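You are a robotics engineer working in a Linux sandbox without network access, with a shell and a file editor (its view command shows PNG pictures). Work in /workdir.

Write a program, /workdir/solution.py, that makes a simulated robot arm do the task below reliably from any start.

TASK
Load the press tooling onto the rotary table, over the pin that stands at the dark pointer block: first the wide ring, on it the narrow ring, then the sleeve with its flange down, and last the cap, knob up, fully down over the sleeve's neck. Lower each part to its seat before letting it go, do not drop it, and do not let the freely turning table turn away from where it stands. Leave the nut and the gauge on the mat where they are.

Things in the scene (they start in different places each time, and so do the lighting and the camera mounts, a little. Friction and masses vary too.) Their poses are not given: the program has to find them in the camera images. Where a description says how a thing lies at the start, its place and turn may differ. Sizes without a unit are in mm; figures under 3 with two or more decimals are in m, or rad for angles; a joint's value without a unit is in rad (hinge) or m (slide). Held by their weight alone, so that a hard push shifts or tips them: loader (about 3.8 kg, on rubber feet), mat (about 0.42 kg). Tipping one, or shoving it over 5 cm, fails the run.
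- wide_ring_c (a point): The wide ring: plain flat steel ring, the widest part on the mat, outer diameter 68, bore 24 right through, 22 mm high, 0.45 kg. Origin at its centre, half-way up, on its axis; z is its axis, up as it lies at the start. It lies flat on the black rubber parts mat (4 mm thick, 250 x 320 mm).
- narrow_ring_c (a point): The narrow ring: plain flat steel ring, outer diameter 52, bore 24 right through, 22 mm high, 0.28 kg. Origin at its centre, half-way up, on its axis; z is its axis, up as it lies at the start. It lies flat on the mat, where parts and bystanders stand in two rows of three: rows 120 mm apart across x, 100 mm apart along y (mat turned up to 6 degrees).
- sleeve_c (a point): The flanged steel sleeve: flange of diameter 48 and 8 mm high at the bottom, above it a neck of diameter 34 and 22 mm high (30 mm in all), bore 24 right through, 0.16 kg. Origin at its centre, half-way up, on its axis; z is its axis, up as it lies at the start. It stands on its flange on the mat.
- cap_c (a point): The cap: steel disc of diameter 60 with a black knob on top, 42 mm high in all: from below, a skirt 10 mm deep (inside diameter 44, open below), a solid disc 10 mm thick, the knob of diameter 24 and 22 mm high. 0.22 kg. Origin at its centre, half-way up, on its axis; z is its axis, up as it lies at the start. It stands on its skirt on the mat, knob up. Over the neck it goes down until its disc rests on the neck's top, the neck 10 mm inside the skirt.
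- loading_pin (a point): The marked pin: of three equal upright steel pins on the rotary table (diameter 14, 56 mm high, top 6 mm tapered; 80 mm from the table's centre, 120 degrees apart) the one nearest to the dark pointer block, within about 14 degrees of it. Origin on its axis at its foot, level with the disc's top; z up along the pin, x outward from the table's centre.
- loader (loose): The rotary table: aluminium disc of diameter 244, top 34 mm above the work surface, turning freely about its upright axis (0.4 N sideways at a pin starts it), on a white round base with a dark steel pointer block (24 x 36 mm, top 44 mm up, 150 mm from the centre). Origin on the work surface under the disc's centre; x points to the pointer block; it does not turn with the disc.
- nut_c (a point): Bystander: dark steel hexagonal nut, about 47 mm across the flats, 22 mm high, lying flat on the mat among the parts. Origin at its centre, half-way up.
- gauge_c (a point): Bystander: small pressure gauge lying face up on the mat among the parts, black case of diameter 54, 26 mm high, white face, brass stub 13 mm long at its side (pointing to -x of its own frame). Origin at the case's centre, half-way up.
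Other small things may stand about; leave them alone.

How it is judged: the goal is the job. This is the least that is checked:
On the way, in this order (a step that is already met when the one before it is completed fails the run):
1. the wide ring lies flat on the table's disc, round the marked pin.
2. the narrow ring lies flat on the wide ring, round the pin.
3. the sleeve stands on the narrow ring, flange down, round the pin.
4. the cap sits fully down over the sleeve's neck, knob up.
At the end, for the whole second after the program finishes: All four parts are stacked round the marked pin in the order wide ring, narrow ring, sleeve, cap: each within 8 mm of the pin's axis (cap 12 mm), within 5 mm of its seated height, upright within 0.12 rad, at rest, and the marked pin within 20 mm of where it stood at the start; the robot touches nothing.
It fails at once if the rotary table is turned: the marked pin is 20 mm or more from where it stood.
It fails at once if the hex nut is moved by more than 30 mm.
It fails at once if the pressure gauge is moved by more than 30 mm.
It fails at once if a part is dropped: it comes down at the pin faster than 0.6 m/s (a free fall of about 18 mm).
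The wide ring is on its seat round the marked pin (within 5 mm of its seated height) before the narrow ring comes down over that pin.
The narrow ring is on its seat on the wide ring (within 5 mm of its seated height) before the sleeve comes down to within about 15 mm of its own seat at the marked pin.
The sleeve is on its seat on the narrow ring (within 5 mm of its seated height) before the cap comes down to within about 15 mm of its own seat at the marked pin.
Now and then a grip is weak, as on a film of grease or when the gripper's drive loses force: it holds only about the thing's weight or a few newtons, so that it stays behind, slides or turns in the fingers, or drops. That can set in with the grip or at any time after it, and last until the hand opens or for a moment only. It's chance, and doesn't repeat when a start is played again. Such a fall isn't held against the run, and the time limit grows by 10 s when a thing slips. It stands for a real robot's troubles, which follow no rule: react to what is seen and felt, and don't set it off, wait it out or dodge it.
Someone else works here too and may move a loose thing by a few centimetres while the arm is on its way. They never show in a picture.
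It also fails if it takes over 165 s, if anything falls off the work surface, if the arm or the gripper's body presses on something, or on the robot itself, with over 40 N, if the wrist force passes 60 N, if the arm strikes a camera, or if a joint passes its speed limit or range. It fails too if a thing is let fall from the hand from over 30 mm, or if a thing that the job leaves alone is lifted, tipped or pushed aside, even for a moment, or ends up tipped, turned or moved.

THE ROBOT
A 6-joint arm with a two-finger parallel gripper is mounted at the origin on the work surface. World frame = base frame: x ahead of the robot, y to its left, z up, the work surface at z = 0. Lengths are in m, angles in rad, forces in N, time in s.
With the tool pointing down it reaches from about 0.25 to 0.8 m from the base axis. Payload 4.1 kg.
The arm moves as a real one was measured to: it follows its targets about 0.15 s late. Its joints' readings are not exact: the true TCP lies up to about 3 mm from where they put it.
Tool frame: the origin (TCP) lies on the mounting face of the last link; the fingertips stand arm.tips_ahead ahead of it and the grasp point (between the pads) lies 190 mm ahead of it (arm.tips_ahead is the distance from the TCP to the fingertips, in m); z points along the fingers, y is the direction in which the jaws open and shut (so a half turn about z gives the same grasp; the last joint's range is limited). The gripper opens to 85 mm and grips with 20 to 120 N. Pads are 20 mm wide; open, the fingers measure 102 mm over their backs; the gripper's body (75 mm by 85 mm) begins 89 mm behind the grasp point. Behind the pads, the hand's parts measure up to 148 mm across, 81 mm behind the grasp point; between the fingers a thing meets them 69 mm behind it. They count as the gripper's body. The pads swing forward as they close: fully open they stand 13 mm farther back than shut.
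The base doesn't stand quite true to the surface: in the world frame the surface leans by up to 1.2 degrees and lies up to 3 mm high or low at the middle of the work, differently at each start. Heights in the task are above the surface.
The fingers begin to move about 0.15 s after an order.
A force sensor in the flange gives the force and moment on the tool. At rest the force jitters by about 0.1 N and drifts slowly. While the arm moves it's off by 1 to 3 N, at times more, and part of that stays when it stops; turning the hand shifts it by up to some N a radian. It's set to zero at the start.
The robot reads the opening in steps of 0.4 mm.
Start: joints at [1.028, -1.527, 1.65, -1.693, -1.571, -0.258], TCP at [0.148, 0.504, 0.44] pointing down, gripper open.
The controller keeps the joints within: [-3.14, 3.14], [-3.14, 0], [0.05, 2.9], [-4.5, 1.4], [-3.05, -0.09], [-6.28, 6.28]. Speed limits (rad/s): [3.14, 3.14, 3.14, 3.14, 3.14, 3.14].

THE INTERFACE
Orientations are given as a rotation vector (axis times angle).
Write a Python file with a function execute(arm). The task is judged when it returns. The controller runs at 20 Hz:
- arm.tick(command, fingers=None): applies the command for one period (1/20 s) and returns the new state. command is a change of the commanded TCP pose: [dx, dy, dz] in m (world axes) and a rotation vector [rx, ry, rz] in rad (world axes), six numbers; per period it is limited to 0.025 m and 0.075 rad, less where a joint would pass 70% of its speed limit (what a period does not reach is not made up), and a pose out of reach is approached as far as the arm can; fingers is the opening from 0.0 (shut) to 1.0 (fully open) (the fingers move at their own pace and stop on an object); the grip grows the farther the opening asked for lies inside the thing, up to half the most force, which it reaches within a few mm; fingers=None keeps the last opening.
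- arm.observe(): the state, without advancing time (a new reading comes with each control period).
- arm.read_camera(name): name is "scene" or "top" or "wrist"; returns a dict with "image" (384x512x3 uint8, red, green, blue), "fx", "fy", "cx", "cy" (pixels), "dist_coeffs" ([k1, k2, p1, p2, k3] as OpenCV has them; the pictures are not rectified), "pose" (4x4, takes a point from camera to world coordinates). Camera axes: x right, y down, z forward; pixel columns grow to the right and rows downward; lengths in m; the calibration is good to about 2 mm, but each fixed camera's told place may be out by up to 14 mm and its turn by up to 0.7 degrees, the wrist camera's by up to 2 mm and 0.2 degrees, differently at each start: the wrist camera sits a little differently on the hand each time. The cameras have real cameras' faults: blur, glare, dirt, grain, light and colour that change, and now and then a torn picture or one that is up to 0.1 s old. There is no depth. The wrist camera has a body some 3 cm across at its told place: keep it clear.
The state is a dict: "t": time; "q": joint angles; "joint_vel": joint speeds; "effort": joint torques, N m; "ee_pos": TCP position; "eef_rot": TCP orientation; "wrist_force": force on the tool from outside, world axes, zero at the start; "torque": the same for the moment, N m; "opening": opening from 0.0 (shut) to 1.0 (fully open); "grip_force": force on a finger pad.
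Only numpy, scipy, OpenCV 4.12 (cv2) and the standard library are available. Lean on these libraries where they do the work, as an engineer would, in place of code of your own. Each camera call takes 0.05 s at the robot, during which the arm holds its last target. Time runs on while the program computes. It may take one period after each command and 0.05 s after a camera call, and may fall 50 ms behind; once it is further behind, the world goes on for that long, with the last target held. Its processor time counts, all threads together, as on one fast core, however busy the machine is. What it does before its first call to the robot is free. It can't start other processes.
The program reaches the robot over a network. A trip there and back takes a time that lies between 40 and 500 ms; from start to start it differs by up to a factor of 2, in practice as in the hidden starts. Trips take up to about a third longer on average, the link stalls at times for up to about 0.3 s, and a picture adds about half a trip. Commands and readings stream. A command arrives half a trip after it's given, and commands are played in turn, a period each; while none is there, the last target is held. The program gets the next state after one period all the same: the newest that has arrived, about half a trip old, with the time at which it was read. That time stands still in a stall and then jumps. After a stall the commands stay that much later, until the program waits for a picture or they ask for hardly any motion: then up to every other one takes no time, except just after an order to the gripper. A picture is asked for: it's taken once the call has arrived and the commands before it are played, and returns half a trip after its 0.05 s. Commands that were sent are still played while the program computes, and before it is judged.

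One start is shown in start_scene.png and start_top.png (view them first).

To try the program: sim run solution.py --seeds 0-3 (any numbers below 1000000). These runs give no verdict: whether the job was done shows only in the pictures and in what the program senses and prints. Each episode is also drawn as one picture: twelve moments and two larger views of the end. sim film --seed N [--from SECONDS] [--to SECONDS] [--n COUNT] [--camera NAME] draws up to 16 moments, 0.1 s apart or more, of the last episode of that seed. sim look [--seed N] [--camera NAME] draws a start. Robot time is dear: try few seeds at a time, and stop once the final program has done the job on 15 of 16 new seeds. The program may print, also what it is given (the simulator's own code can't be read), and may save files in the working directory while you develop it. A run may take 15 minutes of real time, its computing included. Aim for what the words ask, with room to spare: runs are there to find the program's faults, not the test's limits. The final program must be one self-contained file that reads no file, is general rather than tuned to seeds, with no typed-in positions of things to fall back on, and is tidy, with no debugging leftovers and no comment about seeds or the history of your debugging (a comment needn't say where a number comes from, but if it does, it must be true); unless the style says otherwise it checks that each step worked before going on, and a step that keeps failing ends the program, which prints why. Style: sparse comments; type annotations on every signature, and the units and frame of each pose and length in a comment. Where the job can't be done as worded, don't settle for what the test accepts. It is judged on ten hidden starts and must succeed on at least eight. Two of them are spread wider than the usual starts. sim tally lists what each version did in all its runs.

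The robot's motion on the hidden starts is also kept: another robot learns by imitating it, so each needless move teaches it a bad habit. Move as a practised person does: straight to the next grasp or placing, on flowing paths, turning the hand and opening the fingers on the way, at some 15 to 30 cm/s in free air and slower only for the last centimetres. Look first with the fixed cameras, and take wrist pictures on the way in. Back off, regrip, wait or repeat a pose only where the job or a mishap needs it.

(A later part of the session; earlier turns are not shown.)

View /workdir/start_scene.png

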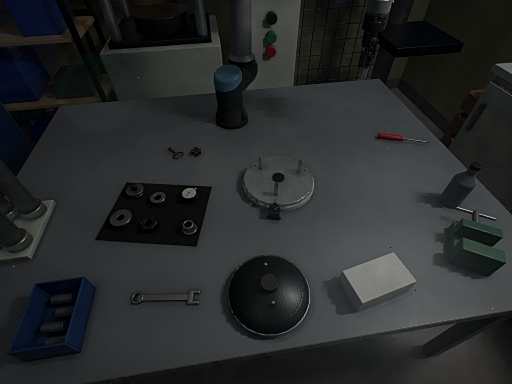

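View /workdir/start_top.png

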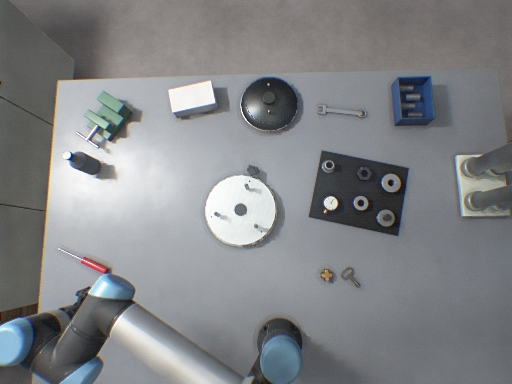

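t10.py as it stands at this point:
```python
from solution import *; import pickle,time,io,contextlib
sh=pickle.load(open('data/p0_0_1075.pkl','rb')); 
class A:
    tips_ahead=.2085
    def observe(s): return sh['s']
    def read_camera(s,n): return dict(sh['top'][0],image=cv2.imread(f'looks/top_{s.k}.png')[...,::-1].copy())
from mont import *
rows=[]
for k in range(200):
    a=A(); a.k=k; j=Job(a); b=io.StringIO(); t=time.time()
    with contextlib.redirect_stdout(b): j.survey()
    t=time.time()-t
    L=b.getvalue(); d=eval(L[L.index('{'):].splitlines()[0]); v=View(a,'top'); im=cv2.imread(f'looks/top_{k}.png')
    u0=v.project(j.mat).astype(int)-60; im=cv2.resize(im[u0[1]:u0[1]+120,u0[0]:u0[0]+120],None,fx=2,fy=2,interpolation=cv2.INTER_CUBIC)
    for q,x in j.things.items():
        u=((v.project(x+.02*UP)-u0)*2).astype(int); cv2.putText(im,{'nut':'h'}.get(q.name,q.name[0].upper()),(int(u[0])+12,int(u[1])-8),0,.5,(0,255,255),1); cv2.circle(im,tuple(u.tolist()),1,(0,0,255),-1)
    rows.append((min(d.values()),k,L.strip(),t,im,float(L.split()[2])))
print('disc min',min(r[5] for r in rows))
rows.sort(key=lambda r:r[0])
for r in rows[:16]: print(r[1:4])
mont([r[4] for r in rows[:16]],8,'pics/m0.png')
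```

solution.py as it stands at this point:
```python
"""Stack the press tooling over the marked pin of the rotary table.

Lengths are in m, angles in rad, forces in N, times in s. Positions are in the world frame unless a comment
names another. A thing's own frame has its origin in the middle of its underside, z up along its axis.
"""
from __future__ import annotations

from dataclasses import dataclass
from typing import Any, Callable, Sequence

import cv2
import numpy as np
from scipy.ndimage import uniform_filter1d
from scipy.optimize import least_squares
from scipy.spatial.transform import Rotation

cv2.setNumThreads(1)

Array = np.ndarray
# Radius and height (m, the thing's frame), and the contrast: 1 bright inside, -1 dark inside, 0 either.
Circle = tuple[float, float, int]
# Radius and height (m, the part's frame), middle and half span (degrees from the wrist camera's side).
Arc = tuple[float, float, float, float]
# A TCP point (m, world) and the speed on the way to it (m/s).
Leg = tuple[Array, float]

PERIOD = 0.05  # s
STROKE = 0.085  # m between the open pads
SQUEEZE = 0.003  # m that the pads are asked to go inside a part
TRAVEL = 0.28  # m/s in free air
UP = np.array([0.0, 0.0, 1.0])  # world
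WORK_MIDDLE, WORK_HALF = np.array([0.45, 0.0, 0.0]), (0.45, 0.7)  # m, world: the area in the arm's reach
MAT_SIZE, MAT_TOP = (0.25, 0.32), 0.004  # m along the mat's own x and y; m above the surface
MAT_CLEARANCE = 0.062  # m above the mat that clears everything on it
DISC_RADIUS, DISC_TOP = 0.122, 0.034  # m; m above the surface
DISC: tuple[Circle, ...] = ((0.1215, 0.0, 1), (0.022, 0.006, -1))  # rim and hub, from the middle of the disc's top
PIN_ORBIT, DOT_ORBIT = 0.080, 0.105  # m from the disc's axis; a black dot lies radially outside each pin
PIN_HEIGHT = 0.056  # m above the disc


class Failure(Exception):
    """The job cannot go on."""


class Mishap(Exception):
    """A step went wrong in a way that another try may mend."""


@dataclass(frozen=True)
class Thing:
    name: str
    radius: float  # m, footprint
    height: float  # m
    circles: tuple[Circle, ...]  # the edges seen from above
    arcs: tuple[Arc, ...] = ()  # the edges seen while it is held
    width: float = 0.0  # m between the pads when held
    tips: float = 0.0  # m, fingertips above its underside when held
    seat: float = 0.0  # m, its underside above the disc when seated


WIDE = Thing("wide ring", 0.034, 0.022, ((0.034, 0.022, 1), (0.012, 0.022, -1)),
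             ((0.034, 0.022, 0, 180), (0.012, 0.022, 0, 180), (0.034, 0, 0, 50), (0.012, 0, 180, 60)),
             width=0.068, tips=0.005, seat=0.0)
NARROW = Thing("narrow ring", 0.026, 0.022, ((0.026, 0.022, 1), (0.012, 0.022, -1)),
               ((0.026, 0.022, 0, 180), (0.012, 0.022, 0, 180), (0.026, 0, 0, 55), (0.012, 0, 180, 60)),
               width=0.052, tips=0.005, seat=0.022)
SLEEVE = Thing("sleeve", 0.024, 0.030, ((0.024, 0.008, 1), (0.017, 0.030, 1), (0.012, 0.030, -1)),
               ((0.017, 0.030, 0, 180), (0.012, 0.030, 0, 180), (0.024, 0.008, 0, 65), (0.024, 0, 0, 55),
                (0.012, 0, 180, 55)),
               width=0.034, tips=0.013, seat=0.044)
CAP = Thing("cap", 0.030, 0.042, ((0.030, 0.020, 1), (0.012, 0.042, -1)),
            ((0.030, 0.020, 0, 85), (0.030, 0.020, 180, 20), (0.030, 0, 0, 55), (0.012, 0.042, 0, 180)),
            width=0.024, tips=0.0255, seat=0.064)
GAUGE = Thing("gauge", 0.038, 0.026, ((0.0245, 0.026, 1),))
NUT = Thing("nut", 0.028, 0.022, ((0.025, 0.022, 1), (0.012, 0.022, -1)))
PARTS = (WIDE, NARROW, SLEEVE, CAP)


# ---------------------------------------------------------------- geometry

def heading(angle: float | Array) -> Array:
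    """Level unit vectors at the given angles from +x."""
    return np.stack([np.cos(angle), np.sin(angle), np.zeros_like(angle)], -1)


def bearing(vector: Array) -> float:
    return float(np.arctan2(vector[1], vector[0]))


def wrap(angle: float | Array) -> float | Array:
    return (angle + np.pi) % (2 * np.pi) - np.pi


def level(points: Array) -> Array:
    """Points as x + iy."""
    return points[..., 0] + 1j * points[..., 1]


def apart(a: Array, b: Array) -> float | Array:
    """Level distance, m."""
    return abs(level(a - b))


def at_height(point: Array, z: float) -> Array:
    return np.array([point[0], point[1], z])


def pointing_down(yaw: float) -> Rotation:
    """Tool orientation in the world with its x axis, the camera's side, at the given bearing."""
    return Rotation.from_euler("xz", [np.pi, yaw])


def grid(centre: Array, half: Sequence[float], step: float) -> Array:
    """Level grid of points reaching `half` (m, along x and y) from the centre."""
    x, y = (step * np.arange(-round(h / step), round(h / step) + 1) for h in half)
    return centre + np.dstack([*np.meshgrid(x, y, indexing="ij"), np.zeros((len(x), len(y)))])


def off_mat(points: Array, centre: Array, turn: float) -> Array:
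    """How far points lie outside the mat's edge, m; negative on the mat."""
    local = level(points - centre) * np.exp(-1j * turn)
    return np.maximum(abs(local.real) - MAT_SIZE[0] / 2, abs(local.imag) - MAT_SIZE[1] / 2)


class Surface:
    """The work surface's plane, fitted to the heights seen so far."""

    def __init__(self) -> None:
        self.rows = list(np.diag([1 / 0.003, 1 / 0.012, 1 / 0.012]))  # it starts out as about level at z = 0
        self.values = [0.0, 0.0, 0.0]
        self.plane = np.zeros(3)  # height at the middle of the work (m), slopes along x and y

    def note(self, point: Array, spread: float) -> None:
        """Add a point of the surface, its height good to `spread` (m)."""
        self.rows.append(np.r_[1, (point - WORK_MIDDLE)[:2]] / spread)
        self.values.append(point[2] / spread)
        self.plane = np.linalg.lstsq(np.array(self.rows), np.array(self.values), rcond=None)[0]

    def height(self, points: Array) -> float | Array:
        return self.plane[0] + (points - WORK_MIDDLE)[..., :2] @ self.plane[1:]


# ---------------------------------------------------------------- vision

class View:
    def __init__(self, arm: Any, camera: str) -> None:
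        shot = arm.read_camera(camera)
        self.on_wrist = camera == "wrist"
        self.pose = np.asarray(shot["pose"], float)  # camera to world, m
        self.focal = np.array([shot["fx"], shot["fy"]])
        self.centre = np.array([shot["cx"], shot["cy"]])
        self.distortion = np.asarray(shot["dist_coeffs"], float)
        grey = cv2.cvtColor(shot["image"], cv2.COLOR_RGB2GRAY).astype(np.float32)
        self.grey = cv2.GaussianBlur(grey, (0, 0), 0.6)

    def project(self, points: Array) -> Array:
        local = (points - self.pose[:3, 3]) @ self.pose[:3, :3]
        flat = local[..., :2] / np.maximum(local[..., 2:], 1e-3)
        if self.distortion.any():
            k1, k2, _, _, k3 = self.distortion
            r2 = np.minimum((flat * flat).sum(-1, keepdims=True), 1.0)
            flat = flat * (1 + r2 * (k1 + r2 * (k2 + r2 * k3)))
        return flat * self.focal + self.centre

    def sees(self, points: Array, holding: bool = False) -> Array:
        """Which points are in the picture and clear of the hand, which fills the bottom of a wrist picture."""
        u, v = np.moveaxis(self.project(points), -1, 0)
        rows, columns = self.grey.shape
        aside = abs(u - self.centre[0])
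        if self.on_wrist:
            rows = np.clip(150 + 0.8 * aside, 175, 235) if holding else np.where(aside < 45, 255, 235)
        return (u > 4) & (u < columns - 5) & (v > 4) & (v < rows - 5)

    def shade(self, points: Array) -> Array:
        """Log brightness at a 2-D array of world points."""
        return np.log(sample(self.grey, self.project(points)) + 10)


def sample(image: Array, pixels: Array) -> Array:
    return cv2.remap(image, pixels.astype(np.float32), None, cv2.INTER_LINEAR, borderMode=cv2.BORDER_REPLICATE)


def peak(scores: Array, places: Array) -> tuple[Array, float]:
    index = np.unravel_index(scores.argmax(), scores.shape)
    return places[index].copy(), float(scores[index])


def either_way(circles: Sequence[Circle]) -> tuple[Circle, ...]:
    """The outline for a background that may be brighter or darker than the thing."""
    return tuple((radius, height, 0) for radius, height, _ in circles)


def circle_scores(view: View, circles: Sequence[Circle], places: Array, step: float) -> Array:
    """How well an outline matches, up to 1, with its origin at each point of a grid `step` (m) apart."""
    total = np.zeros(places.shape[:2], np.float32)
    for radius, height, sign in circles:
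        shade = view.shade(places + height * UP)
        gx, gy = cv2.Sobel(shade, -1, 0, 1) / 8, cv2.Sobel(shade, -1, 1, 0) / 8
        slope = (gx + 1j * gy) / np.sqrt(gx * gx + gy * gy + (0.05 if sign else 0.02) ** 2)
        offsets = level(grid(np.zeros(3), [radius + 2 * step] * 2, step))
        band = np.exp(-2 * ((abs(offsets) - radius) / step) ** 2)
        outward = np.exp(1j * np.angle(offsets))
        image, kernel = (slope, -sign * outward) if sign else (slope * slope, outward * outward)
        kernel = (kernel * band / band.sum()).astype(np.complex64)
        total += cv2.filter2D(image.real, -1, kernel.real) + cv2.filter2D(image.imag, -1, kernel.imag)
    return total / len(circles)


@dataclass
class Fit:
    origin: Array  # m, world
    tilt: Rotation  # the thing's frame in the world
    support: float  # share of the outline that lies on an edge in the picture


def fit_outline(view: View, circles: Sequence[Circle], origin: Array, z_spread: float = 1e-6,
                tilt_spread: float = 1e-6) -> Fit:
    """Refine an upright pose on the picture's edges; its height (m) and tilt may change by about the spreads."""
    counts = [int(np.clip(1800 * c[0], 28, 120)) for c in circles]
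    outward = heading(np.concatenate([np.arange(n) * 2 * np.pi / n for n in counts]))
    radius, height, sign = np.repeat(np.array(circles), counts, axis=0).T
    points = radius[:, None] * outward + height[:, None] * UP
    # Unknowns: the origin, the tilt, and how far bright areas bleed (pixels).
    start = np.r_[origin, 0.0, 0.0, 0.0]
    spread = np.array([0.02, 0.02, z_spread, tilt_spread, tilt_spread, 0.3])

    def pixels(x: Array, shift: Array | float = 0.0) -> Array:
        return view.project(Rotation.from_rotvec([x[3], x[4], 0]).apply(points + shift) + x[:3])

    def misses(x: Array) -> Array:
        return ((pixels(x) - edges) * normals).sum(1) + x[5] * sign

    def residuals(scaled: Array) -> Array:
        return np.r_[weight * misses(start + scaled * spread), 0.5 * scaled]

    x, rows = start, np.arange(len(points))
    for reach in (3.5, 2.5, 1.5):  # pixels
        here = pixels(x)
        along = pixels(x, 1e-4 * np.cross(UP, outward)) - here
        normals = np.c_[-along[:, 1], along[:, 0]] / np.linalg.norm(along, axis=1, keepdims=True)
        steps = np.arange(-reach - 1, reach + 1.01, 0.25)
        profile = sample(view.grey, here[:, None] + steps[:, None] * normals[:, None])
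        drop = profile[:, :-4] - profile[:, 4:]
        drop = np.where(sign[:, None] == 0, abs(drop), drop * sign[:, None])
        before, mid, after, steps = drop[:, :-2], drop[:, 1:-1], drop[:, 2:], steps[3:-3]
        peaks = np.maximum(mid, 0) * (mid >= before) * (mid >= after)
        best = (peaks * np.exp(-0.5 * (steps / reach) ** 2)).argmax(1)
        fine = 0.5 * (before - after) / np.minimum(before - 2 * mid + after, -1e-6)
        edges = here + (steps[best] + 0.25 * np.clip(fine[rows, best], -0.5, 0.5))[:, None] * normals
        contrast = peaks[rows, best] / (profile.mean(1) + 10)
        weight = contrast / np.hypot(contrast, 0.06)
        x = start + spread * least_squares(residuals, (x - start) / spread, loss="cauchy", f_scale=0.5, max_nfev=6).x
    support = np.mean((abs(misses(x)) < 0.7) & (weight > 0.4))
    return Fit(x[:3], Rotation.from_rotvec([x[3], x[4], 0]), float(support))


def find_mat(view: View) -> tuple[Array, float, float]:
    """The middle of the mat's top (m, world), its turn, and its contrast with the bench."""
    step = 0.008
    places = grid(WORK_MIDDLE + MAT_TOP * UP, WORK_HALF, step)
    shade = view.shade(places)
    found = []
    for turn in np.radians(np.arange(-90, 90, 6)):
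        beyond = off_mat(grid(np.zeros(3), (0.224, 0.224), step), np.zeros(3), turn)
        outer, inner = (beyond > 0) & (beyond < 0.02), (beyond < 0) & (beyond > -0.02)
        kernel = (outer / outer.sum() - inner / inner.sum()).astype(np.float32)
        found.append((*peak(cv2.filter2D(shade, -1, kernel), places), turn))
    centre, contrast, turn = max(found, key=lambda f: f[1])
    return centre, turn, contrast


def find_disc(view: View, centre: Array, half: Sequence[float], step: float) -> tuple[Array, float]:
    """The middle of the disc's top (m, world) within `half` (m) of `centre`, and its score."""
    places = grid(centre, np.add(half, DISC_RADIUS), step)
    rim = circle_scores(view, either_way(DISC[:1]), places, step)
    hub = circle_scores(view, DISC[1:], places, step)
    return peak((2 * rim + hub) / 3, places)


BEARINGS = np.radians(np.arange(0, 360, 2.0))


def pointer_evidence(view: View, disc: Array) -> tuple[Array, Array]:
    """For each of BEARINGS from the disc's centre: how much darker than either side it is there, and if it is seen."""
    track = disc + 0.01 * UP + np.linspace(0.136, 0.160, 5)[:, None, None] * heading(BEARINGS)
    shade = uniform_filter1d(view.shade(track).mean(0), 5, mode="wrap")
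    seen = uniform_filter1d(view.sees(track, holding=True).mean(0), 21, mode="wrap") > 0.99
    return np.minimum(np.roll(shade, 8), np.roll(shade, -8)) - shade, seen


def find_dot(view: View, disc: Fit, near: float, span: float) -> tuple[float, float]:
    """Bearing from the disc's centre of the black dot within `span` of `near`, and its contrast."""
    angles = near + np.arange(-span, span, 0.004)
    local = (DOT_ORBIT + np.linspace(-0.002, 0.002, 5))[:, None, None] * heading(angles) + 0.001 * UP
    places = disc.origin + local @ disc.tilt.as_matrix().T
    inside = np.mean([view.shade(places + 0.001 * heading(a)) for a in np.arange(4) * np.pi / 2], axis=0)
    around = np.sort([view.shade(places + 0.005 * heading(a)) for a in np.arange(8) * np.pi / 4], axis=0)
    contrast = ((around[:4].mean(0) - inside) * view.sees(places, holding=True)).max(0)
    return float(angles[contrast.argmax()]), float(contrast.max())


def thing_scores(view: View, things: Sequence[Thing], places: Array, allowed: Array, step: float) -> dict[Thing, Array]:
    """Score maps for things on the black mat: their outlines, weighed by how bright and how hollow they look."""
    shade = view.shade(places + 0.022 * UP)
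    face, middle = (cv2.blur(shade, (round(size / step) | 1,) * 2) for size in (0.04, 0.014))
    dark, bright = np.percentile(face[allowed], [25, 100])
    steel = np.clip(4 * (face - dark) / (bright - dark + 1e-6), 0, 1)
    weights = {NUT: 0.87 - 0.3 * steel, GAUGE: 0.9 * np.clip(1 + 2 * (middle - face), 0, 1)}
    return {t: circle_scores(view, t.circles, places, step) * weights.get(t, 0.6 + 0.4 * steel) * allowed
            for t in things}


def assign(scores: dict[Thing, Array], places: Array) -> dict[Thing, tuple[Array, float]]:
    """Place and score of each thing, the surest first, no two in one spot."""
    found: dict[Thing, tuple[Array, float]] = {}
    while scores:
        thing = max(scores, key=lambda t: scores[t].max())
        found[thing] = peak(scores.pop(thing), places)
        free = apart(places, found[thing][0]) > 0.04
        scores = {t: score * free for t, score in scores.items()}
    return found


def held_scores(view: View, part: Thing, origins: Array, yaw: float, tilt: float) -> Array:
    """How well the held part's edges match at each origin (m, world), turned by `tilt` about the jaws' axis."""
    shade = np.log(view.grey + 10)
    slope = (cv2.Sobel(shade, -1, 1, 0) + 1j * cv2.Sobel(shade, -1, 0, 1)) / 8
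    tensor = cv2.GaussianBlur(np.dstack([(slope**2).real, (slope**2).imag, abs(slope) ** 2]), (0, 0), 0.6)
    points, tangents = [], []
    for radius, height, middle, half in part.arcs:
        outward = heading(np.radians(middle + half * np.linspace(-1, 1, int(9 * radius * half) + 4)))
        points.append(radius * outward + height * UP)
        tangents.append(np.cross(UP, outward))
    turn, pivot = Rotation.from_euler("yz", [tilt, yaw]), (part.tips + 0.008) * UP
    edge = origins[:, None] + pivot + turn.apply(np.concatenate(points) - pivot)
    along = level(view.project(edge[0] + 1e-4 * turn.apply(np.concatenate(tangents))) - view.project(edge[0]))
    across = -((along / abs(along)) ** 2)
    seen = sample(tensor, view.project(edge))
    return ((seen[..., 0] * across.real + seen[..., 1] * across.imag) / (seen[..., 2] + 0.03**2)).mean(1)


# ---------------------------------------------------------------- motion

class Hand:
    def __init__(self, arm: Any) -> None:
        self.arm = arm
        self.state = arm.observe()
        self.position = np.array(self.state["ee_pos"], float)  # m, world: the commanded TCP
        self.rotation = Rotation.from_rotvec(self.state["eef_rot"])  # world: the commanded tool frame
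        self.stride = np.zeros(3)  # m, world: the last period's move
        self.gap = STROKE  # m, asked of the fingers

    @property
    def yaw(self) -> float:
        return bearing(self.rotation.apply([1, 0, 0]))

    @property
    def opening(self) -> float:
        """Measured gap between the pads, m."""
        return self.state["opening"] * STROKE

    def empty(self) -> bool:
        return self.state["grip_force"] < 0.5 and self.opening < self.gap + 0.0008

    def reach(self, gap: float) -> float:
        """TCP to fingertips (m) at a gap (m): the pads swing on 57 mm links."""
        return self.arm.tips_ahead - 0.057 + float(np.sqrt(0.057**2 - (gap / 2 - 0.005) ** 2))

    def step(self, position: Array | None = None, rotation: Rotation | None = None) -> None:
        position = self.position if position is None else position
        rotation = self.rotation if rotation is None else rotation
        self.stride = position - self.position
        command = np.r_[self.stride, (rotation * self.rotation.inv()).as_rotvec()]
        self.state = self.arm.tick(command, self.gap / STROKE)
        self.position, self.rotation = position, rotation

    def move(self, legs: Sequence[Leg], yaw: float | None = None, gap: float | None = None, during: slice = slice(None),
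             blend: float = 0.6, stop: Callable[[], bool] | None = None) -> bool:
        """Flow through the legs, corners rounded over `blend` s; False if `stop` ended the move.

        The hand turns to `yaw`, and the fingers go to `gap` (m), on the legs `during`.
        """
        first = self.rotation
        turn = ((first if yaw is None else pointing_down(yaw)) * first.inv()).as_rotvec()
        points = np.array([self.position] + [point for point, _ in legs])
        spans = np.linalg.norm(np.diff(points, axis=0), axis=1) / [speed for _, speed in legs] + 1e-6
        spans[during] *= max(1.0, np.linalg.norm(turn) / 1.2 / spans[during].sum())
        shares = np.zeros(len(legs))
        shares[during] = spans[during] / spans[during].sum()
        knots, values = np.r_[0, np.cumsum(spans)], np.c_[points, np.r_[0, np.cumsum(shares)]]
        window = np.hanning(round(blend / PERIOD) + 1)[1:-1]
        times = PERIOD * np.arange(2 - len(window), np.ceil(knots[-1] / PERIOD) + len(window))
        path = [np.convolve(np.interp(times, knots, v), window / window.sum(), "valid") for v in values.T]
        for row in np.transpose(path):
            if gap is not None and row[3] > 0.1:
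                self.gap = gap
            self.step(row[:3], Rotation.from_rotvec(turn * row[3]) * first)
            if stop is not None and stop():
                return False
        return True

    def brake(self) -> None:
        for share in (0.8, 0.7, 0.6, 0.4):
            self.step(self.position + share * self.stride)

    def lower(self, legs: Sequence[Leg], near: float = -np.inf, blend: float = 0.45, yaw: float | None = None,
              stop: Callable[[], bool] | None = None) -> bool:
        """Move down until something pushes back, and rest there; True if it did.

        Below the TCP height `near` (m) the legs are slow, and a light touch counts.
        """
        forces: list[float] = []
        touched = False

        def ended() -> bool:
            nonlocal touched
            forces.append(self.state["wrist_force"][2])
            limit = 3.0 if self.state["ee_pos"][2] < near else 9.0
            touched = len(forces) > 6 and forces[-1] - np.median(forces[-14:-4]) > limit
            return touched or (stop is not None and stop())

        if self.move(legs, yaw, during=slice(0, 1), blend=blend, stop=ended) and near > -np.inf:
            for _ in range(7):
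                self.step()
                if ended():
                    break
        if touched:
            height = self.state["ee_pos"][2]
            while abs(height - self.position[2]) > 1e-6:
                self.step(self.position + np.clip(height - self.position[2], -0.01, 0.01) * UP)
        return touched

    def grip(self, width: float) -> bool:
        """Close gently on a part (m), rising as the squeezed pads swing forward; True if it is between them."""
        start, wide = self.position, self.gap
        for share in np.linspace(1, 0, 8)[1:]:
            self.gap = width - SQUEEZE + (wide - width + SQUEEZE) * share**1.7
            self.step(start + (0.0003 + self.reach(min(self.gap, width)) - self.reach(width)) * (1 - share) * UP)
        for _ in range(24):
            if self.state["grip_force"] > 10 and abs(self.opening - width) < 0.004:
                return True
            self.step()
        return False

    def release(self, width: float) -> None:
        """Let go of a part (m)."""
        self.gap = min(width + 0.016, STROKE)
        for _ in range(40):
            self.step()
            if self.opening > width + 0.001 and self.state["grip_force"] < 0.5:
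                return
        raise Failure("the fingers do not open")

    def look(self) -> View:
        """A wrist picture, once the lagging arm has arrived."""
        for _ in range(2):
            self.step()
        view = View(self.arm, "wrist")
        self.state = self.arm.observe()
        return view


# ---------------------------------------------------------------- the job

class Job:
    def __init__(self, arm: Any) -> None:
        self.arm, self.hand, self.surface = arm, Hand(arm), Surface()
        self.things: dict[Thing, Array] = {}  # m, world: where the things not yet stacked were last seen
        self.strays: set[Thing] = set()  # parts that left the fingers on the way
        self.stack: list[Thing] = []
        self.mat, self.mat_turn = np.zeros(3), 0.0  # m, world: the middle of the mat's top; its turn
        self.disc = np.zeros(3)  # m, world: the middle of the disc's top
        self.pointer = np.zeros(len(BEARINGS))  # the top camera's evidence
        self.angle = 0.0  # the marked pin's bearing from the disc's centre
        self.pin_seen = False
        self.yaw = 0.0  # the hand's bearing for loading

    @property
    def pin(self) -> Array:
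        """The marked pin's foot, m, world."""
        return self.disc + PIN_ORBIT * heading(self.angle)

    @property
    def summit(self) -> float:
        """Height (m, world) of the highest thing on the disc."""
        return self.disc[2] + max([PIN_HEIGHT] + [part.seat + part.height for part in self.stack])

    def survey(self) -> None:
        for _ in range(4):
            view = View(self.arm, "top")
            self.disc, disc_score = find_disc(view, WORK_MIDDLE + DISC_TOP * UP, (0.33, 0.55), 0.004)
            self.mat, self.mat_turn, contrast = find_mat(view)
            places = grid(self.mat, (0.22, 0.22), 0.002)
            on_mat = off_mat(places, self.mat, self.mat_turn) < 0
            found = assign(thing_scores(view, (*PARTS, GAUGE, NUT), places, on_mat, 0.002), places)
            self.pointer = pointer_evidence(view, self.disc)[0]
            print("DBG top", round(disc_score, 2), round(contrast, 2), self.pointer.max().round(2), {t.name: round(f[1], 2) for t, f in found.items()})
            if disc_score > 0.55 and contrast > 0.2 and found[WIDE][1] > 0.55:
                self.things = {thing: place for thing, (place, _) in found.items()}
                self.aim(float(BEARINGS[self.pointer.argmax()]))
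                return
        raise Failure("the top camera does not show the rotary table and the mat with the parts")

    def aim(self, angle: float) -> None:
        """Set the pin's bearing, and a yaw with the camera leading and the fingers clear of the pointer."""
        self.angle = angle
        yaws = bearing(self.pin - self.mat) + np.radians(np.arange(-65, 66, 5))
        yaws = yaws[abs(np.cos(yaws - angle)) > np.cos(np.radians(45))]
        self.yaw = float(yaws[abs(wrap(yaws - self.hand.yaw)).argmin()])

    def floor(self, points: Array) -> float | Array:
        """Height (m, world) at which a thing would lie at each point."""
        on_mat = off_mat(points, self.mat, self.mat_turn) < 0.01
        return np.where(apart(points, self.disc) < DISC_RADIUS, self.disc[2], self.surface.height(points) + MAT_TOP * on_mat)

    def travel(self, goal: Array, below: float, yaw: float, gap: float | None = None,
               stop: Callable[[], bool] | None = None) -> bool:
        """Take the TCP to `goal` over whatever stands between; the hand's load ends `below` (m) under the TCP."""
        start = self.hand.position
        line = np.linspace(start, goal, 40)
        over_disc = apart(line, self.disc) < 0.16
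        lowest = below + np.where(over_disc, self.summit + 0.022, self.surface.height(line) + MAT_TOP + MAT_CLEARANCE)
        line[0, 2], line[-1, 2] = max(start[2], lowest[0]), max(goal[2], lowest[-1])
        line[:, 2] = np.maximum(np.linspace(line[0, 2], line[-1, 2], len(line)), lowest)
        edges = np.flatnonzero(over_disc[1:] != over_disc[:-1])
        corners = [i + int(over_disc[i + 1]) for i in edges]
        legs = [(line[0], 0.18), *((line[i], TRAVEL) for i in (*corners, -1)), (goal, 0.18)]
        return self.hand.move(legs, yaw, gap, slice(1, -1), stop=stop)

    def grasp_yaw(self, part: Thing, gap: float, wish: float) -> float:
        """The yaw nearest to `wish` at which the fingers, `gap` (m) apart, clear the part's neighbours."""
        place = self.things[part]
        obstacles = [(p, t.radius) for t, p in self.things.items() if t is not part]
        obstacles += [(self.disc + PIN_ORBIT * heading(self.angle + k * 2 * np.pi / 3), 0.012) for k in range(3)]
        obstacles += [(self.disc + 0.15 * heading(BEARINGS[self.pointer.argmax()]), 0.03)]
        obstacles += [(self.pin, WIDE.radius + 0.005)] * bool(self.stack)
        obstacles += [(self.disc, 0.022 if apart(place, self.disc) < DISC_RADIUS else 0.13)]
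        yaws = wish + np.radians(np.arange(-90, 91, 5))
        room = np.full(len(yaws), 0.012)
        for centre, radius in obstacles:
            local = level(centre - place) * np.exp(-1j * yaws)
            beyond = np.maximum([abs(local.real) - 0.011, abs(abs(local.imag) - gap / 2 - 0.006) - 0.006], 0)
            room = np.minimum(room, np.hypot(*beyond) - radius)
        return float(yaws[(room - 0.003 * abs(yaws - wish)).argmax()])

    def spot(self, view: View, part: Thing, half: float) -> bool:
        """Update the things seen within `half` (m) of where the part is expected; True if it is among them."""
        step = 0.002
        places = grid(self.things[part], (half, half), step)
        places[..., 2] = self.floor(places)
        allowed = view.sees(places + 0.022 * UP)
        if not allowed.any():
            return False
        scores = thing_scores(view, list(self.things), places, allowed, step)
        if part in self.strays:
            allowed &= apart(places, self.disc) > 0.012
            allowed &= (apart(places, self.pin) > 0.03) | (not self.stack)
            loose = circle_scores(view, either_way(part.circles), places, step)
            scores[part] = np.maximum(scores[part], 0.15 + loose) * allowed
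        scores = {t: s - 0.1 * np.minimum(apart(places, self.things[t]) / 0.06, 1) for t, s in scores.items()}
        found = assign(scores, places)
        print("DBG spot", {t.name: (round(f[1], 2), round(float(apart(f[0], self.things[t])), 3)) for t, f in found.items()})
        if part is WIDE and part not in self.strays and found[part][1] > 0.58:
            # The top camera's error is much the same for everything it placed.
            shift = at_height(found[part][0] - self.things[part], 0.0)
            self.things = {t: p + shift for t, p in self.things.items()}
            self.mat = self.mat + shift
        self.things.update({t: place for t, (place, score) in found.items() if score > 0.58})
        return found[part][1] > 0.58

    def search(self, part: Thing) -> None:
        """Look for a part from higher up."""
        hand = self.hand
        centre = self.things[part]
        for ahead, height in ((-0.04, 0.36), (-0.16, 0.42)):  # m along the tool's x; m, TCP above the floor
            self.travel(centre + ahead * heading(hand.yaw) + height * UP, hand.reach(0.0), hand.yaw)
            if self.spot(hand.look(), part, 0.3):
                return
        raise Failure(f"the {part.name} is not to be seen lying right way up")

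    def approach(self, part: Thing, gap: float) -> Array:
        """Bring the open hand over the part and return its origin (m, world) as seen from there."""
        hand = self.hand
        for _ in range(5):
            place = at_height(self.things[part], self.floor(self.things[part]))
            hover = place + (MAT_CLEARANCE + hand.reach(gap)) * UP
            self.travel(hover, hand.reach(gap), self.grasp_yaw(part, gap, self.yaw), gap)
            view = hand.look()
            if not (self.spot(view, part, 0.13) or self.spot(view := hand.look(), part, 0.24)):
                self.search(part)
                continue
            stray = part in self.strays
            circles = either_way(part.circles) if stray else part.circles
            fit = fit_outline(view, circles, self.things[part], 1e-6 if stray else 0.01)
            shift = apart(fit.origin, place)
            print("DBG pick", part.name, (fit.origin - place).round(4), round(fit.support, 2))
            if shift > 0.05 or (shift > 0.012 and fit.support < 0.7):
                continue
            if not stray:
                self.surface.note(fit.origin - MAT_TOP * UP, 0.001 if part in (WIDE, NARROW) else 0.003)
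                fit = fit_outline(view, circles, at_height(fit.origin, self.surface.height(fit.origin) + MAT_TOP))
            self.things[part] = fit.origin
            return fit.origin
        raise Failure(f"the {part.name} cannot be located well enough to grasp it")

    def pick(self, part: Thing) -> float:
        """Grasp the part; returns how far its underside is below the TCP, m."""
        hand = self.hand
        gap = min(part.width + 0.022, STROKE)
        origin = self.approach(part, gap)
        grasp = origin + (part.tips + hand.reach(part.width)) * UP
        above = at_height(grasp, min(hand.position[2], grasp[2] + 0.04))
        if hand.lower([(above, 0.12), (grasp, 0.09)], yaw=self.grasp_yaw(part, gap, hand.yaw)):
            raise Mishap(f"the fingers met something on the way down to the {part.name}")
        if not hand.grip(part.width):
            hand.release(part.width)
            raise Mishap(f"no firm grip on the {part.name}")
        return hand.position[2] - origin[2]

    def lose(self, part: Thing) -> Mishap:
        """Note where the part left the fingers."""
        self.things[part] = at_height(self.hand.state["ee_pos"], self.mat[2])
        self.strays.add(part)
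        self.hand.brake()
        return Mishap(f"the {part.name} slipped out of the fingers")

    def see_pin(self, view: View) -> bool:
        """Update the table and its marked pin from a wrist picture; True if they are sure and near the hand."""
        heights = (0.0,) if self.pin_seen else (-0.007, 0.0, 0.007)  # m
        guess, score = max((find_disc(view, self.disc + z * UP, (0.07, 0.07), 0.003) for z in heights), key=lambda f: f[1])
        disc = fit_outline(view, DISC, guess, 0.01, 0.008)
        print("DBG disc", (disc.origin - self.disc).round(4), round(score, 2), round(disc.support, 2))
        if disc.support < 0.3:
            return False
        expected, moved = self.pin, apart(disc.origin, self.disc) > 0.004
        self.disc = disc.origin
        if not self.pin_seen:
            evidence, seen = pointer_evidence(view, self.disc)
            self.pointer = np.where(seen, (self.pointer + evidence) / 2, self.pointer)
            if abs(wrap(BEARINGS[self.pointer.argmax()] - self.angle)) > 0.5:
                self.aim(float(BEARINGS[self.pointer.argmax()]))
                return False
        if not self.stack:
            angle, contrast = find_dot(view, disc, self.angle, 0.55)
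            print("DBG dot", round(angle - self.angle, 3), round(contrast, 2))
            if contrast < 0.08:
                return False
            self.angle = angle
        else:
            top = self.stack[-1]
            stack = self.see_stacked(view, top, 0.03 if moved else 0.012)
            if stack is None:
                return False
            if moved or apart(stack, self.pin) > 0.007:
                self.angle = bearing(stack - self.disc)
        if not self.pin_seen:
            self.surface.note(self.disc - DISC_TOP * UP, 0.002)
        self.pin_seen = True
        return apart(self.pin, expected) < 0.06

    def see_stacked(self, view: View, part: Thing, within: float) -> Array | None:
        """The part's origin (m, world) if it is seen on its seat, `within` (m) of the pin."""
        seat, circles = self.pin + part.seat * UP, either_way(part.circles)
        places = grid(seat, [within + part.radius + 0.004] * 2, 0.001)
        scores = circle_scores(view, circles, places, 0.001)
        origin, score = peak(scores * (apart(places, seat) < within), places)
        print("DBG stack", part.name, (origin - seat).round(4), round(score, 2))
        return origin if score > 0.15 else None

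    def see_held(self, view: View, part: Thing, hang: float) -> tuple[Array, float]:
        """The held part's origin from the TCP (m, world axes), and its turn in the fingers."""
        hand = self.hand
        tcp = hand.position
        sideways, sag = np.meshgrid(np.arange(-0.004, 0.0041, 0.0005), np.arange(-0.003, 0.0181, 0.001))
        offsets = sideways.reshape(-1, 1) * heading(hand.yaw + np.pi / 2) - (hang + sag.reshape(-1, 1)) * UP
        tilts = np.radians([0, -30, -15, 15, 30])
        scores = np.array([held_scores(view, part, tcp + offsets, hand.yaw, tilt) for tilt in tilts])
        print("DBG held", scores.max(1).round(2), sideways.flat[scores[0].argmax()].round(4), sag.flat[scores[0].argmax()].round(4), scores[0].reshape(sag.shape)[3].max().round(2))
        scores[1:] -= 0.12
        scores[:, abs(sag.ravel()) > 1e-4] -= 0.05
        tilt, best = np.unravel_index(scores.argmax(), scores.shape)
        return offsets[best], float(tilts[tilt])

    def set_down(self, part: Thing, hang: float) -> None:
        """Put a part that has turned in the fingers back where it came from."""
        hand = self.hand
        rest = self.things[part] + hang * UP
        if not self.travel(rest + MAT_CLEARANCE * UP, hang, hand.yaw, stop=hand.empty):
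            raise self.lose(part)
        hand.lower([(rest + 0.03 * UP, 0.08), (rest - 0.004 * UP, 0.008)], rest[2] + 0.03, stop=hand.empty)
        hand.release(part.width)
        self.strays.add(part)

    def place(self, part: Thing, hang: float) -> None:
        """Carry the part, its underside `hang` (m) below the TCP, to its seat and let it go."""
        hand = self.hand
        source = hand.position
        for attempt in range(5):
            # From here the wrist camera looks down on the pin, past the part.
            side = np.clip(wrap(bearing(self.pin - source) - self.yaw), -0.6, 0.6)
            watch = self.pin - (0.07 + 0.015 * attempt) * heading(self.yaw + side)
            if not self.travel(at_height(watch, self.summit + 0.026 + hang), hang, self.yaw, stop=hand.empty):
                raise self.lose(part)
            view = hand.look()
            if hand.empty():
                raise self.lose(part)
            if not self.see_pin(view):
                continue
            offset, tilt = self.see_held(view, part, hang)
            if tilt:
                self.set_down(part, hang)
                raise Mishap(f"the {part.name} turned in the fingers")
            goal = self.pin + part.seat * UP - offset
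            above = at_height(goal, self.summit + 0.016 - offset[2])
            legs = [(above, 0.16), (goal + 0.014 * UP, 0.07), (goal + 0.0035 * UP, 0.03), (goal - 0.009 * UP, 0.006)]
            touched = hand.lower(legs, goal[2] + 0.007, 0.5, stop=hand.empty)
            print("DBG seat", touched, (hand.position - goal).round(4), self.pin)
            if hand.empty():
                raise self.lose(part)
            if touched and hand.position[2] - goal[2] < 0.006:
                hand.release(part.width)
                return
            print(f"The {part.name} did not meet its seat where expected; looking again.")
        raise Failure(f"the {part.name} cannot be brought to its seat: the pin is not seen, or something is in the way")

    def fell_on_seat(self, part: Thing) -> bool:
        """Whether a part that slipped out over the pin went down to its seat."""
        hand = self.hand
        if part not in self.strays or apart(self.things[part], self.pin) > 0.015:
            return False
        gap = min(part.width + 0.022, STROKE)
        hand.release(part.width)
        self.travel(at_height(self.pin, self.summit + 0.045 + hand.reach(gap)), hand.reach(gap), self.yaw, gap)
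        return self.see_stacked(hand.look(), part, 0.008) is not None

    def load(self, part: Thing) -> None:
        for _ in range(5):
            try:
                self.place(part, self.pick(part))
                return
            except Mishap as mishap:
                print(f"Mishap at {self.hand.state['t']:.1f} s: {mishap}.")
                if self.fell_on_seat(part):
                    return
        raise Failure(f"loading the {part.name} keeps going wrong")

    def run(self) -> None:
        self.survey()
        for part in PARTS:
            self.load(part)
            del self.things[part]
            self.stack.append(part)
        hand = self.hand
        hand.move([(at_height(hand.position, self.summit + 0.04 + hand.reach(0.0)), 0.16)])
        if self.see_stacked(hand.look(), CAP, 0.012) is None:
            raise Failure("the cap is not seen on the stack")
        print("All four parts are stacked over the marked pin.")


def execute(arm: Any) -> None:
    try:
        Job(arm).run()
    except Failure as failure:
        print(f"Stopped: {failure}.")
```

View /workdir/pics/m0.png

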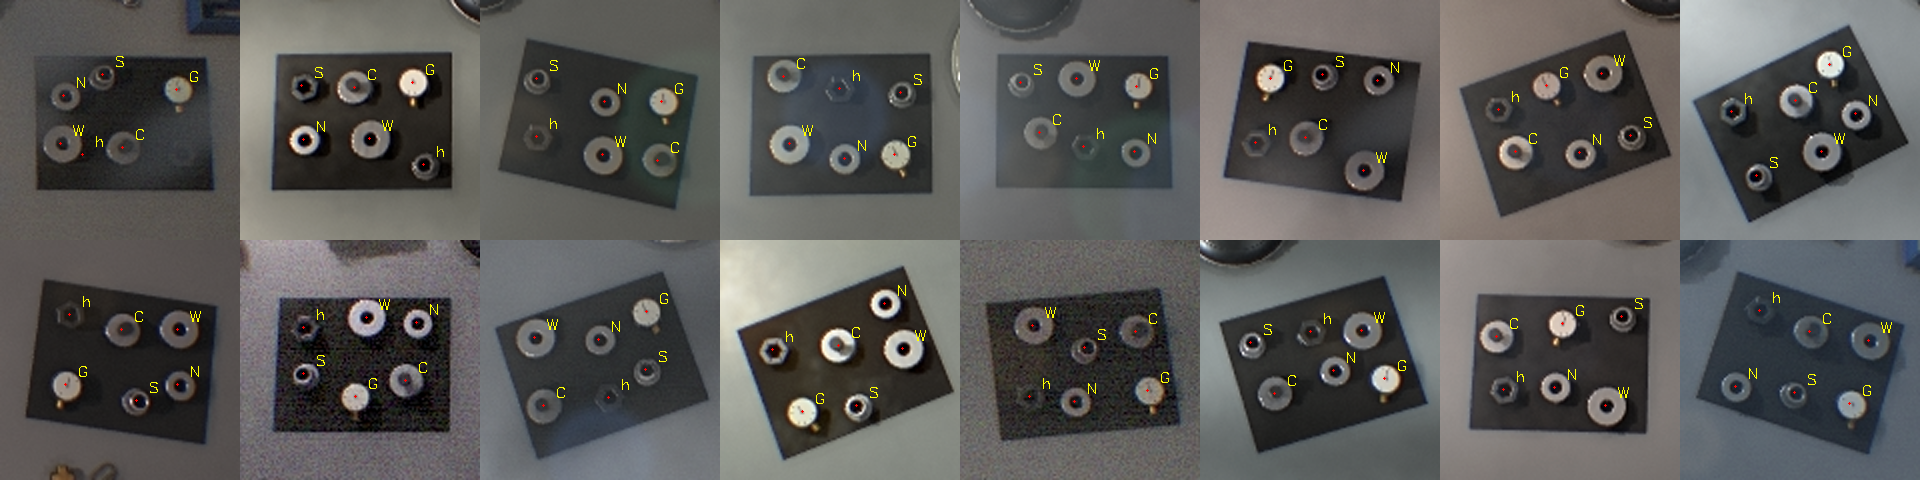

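```bash
cd /workdir; python - <<'E'
s=open('solution.py').read()
s=s.replace("""weights = {NUT: 0.87 - 0.3 * steel, GAUGE: 0.9 * np.clip(1 + 2 * (middle - face), 0, 1)}
    return {t: circle_scores(view, t.circles, places, step) * weights.get(t, 0.6 + 0.4 * steel) * allowed
            for t in things}""","""weights = {NARROW: 0.65 + 0.35 * steel, NUT: 0.82 - 0.15 * steel, SLEEVE: 1.08,
               GAUGE: 0.9 * np.clip(1 + 2 * (middle - face), 0, 1)}
    return {t: circle_scores(view, t.circles, places, step) * weights.get(t, 1.0) * allowed for t in things}""")
open('solution.py','w').write(s)
E
python t10.py | head -6;  cat solution.py wrap.txt > dev.py; sim run dev.py --seeds 2-5
```

```text
disc min 0.68
(88, "DBG top 0.94 0.52 0.37 {'wide ring': 0.94, 'narrow ring': 0.93, 'gauge': 0.88, 'sleeve': 0.87, 'cap': 0.84, 'nut': 0.26}", 0.20064759254455566)
(150, "DBG top 0.8 0.5 0.22 {'wide ring': 0.96, 'narrow ring': 0.96, 'cap': 0.89, 'gauge': 0.88, 'sleeve': 0.85, 'nut': 0.47}", 0.2032628059387207)
(177, "DBG top 0.95 0.35 0.13 {'wide ring': 0.94, 'narrow ring': 0.94, 'gauge': 0.88, 'cap': 0.82, 'sleeve': 0.8, 'nut': 0.47}", 0.20969176292419434)
(158, "DBG top 0.95 0.46 0.14 {'wide ring': 0.97, 'narrow ring': 0.97, 'gauge': 0.88, 'cap': 0.87, 'sleeve': 0.87, 'nut': 0.53}", 0.27457594871520996)
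(97, "DBG top 0.81 0.45 0.12 {'wide ring': 0.96, 'narrow ring': 0.96, 'cap': 0.91, 'gauge': 0.88, 'sleeve': 0.79, 'nut': 0.54}", 0.20441222190856934)
seed 2: ran (46.53 s, 0.57 s of it while the program computed)
  peaks (forces smoothed over 0.04 s; joint_speed as a share of its limit): {'wrist_N': 15.72, 'joint_speed': 0.5}
  printed:
    DBG top 0.78 0.94 0.53 {'narrow ring': 0.98, 'wide ring': 0.98, 'cap': 0.93, 'sleeve': 0.91, 'gauge': 0.89, 'nut': 0.67}
    DBG spot {'wide ring': (0.96, 0.011), 'gauge': (0.73, 0.012), 'cap': (0.6, 0.01), 'nut': (0.16, 0.229), 'sleeve': (0.14, 0.224), 'narrow ring': (0.12, 0.201)}
    DBG pick wide ring [-0.0097 -0.0038  0.0013] 0.99
    DBG disc [-0.0141 -0.0005 -0.0028] 0.57 0.6
    DBG dot 0.106 0.61
    DBG held [0.6  0.23 0.38 0.52 0.41] -0.003 0.0 0.6
    DBG seat True [ 0.      0.     -0.0022] [ 0.4121 -0.3197  0.0312]
    DBG spot {'narrow ring': (0.96, 0.002), 'sleeve': (0.83, 0.003), 'cap': (0.66, 0.002), 'nut': (0.64, 0.0), 'gauge': (0.41, 0.008)}
    DBG pick narrow ring [-0.0025  0.0002 -0.0006] 1.0
    DBG disc [-0.0008 -0.0004  0.001 ] 0.61 0.62
    DBG stack wide ring [0.001 0.001 0.   ] 0.69
    DBG held [0.56 0.28 0.36 0.53 0.4 ] -0.004 -0.003 0.52
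    DBG seat True [-0.     -0.     -0.0045] [ 0.4113 -0.3201  0.0322]
    DBG spot {'sleeve': (0.92, 0.0), 'gauge': (0.88, 0.004), 'cap': (0.14, 0.264), 'nut': (0.11, 0.165)}
    DBG pick sleeve [ 0.0007 -0.0011  0.0009] 0.88
    DBG disc [ 0.0005 -0.0003 -0.0003] 0.63 0.65
    DBG stack narrow ring [-0.001  0.     0.   ] 0.74
    DBG held [0.58 0.35 0.43 0.59 0.56] -0.0025 0.0 0.58
    DBG seat True [ 0.    -0.    -0.005] [ 0.4118 -0.3203  0.0319]
    DBG spot {'cap': (0.89, 0.003), 'gauge': (0.28, 0.289), 'nut': (0.17, 0.034)}
    DBG pick cap [ 0.0038 -0.001  -0.0058] 0.94
    DBG disc [-0.0027 -0.0003  0.0003] 0.54 0.65
    DBG stack sleeve [0.001 0.002 0.   ] 0.67
    DBG held [0.73 0.35 0.6  0.45 0.42] -0.0035 0.001 0.73
    DBG seat True [ 0.      0.     -0.0034] [ 0.4091 -0.3206  0.0322]
    DBG stack cap [ 0.    -0.002  0.   ] 0.57
    All four parts are stacked over the marked pin.
    data/r_227079_19102.pkl
seed 3: ran (53.77 s, 0.4 s of it while the program computed)
  peaks (forces smoothed over 0.04 s; joint_speed as a share of its limit): {'wrist_N': 27.23, 'joint_speed': 0.31}
  printed:
    DBG top 0.78 0.85 0.38 {'wide ring': 0.98, 'narrow ring': 0.98, 'cap': 0.93, 'sleeve': 0.93, 'gauge': 0.88, 'nut': 0.76}
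    DBG spot {'wide ring': (0.96, 0.008), 'gauge': (0.73, 0.008), 'narrow ring': (0.27, 0.235), 'cap': (0.24, 0.209), 'sleeve': (0.15, 0.093), 'nut': (0.11, 0.147)}
    DBG pick wide ring [ 0.0005  0.0065 -0.0054] 0.99
    DBG disc [-0.0027  0.0048  0.0015] 0.71 0.75
    DBG dot -0.21 0.65
    DBG held [0.82 0.43 0.61 0.75 0.6 ] -0.0015 0.004 0.76
    DBG seat True [ 0.     0.    -0.004] [0.5317 0.0793 0.0355]
    DBG spot {'narrow ring': (0.99, 0.002), 'gauge': (0.34, 0.182), 'cap': (0.32, 0.002), 'sleeve': (0.2, 0.163), 'nut': (0.13, 0.212)}
    DBG pick narrow ring [-0.0025 -0.0017 -0.0026] 0.95
    DBG disc [-0.0001 -0.0001  0.0004] 0.71 0.7
    DBG stack wide ring [-0.001  0.002  0.   ] 0.74
    DBG held [0.75 0.43 0.55 0.77 0.65] -0.0005 -0.002 0.74
    DBG seat True [ 0.      0.     -0.0027] [0.5316 0.0792 0.0359]
    DBG spot {'sleeve': (0.95, 0.004), 'nut': (0.75, 0.002), 'gauge': (0.59, 0.003), 'cap': (0.2, 0.22)}
    DBG pick sleeve [-0.0044 -0.0022  0.0003] 0.83
    DBG disc [ 0.      0.0003 -0.0008] 0.83 0.83
    DBG stack narrow ring [0.002 0.    0.   ] 0.76
    DBG held [0.49 0.35 0.32 0.61 0.48] -0.003 -0.003 0.39
    Mishap at 34.3 s: the sleeve turned in the fingers.
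    DBG spot {'sleeve': (1.03, 0.002), 'nut': (0.77, 0.0), 'gauge': (0.59, 0.002), 'cap': (0.23, 0.237)}
    DBG pick sleeve [-0.0001 -0.0031 -0.    ] 0.85
    DBG disc [-0.     -0.0001  0.0001] 0.82 0.81
    DBG stack narrow ring [0.002 0.    0.   ] 0.77
    DBG held [0.72 0.4  0.47 0.6  0.45] -0.002 -0.003 0.71
    DBG seat True [ 0.      0.     -0.0043] [0.5316 0.0794 0.0351]
    DBG spot {'cap': (0.91, 0.002), 'gauge': (0.32, 0.183), 'nut': (0.2, 0.073)}
    DBG pick cap [-0.0004 -0.0025 -0.0009] 0.95
    DBG disc [ 0.     -0.0001  0.0003] 0.89 0.89
    DBG stack sleeve [0.    0.002 0.   ] 0.72
    DBG held [0.68 0.19 0.39 0.57 0.33] -0.002 -0.001 0.68
    DBG seat True [ 0.      0.     -0.0044] [0.5316 0.0792 0.0354]
    DBG stack cap [0.001 0.002 0.   ] 0.63
    All four parts are stacked over the marked pin.
    data/r_227099_19104.pkl
seed 4: ran (50.7 s, 0.71 s of it while the program computed)
  peaks (forces smoothed over 0.04 s; joint_speed as a share of its limit): {'wrist_N': 15.52, 'joint_speed': 0.53}
  printed:
    DBG top 0.92 0.88 0.61 {'wide ring': 0.98, 'narrow ring': 0.98, 'cap': 0.95, 'gauge': 0.89, 'sleeve': 0.89, 'nut': 0.73}
    DBG spot {'wide ring': (0.96, 0.008), 'cap': (0.93, 0.01), 'gauge': (0.48, 0.013), 'nut': (0.15, 0.124), 'sleeve': (0.15, 0.102), 'narrow ring': (0.15, 0.166)}
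    DBG pick wide ring [0.0092 0.0004 0.0001] 1.0
    Mishap at 6.0 s: the wide ring slipped out of the fingers.
    DBG spot {'wide ring': (1.11, 0.003), 'cap': (0.97, 0.001), 'gauge': (0.5, 0.005), 'nut': (0.22, 0.108), 'narrow ring': (0.16, 0.171), 'sleeve': (0.15, 0.105)}
    DBG pick wide ring [-0.001   0.0018  0.    ] 0.99
    DBG disc [-0.0003 -0.0075 -0.01  ] 0.5 0.23
    DBG disc [ 0.0142 -0.0036  0.0035] 0.66 0.62
    DBG dot 0.126 0.7
    DBG held [0.66 0.25 0.46 0.62 0.44] -0.0015 0.003 0.63
    DBG seat True [ 0.      0.     -0.0009] [ 0.5762 -0.387   0.0375]
    DBG spot {'narrow ring': (0.98, 0.002), 'gauge': (0.88, 0.003), 'cap': (0.2, 0.103), 'nut': (0.16, 0.272), 'sleeve': (0.14, 0.262)}
    DBG pick narrow ring [ 0.0037  0.0004 -0.0026] 1.0
    DBG disc [-0.0013  0.0003 -0.0007] 0.72 0.7
    DBG stack wide ring [ 0.001 -0.001  0.   ] 0.69
    DBG held [0.68 0.4  0.52 0.59 0.48] -0.004 0.001 0.67
    DBG seat True [ 0.     -0.     -0.0003] [ 0.5749 -0.3867  0.0369]
    DBG spot {'sleeve': (0.99, 0.003), 'nut': (0.47, 0.006), 'cap': (0.43, 0.002), 'gauge': (0.28, 0.188)}
    DBG pick sleeve [ 0.0029 -0.0022 -0.0011] 0.92
    DBG disc [ 0.0001 -0.0001  0.0004] 0.68 0.74
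    DBG stack narrow ring [ 0.001 -0.002  0.   ] 0.82
    DBG held [0.7  0.47 0.6  0.68 0.64] -0.002 0.0 0.7
    DBG seat True [ 0.      0.     -0.0007] [ 0.5749 -0.3868  0.0372]
    DBG spot {'cap': (0.92, 0.002), 'gauge': (0.3, 0.132), 'nut': (0.18, 0.031)}
    DBG pick cap [ 0.0021  0.0015 -0.0027] 0.95
    DBG disc [ 0.     -0.0001  0.0018] 0.56 0.71
    DBG stack sleeve [0. 0. 0.] 0.7
    DBG held [0.85 0.57 0.67 0.49 0.49] -0.002 0.004 0.82
    DBG seat True [ 0.      0.     -0.0032] [ 0.5749 -0.3868  0.039 ]
    DBG stack cap [-0.001 -0.001  0.   ] 0.67
    All four parts are stacked over the marked pin.
    data/r_227119_19105.pkl
seed 5: ran (46.68 s, 0.37 s of it while the program computed)
  peaks (forces smoothed over 0.04 s; joint_speed as a share of its limit): {'wrist_N': 20.15, 'joint_speed': 0.28}
  printed:
    DBG top 0.92 0.6 0.16 {'narrow ring': 0.98, 'wide ring': 0.98, 'cap': 0.94, 'sleeve': 0.92, 'gauge': 0.88, 'nut': 0.68}
    DBG spot {'wide ring': (0.95, 0.008), 'cap': (0.86, 0.009), 'narrow ring': (0.77, 0.009), 'nut': (0.61, 0.009), 'gauge': (0.43, 0.296), 'sleeve': (0.17, 0.206)}
    DBG pick wide ring [ 0.0077 -0.0051 -0.0078] 1.0
    DBG disc [ 0.0014 -0.001   0.004 ] 0.79 0.81
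    DBG dot -0.546 0.01
    DBG disc [ 0.0002 -0.0002  0.0001] 0.77 0.78
    DBG dot 0.146 0.8
    DBG held [0.66 0.31 0.46 0.58 0.49] -0.0015 0.001 0.64
    DBG seat True [ 0.      0.     -0.0019] [0.4626 0.2784 0.0381]
    DBG spot {'narrow ring': (0.98, 0.002), 'gauge': (0.88, 0.003), 'sleeve': (0.86, 0.004), 'cap': (0.49, 0.025), 'nut': (0.28, 0.03)}
    DBG pick narrow ring [-0.0008  0.0005 -0.0012] 1.0
    DBG disc [-0.0002  0.0002 -0.    ] 0.82 0.82
    DBG stack wide ring [0.001 0.001 0.   ] 0.59
    DBG held [0.59 0.38 0.39 0.54 0.44] -0.0025 -0.001 0.58
    DBG seat True [ 0.      0.     -0.0025] [0.4624 0.2786 0.0381]
    DBG spot {'sleeve': (0.94, 0.003), 'gauge': (0.64, 0.002), 'cap': (0.36, 0.156), 'nut': (0.17, 0.033)}
    DBG pick sleeve [ 0.0009 -0.0016 -0.0015] 0.9
    DBG disc [-0.0002 -0.0003  0.0002] 0.85 0.77
    DBG stack narrow ring [0.001 0.004 0.   ] 0.79
    DBG held [0.64 0.35 0.39 0.67 0.49] -0.0025 -0.003 0.62
    DBG seat True [ 0.      0.     -0.0019] [0.4622 0.2783 0.0383]
    DBG spot {'cap': (0.85, 0.002), 'nut': (0.77, 0.002), 'gauge': (0.36, 0.247)}
    DBG pick cap [ 0.0005 -0.0017 -0.0012] 0.9
    DBG disc [0.0002 0.0003 0.    ] 0.9 0.82
    DBG stack sleeve [ 0.002 -0.001  0.   ] 0.67
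    DBG held [0.65 0.23 0.48 0.54 0.38] -0.003 -0.003 0.61
    DBG seat True [ 0.     0.    -0.003] [0.4625 0.2786 0.0383]
    DBG stack cap [-0.002  0.001  0.   ] 0.54
    All four parts are stacked over the marked pin.
    data/r_227081_19106.pkl
seed 2 drawn, picture: /workdir/pics/film_11_2.png
seed 3 drawn, picture: /workdir/pics/film_11_3.png
seed 4 drawn, picture: /workdir/pics/film_11_4.png
seed 5 drawn, picture: /workdir/pics/film_11_5.png
4 run
```

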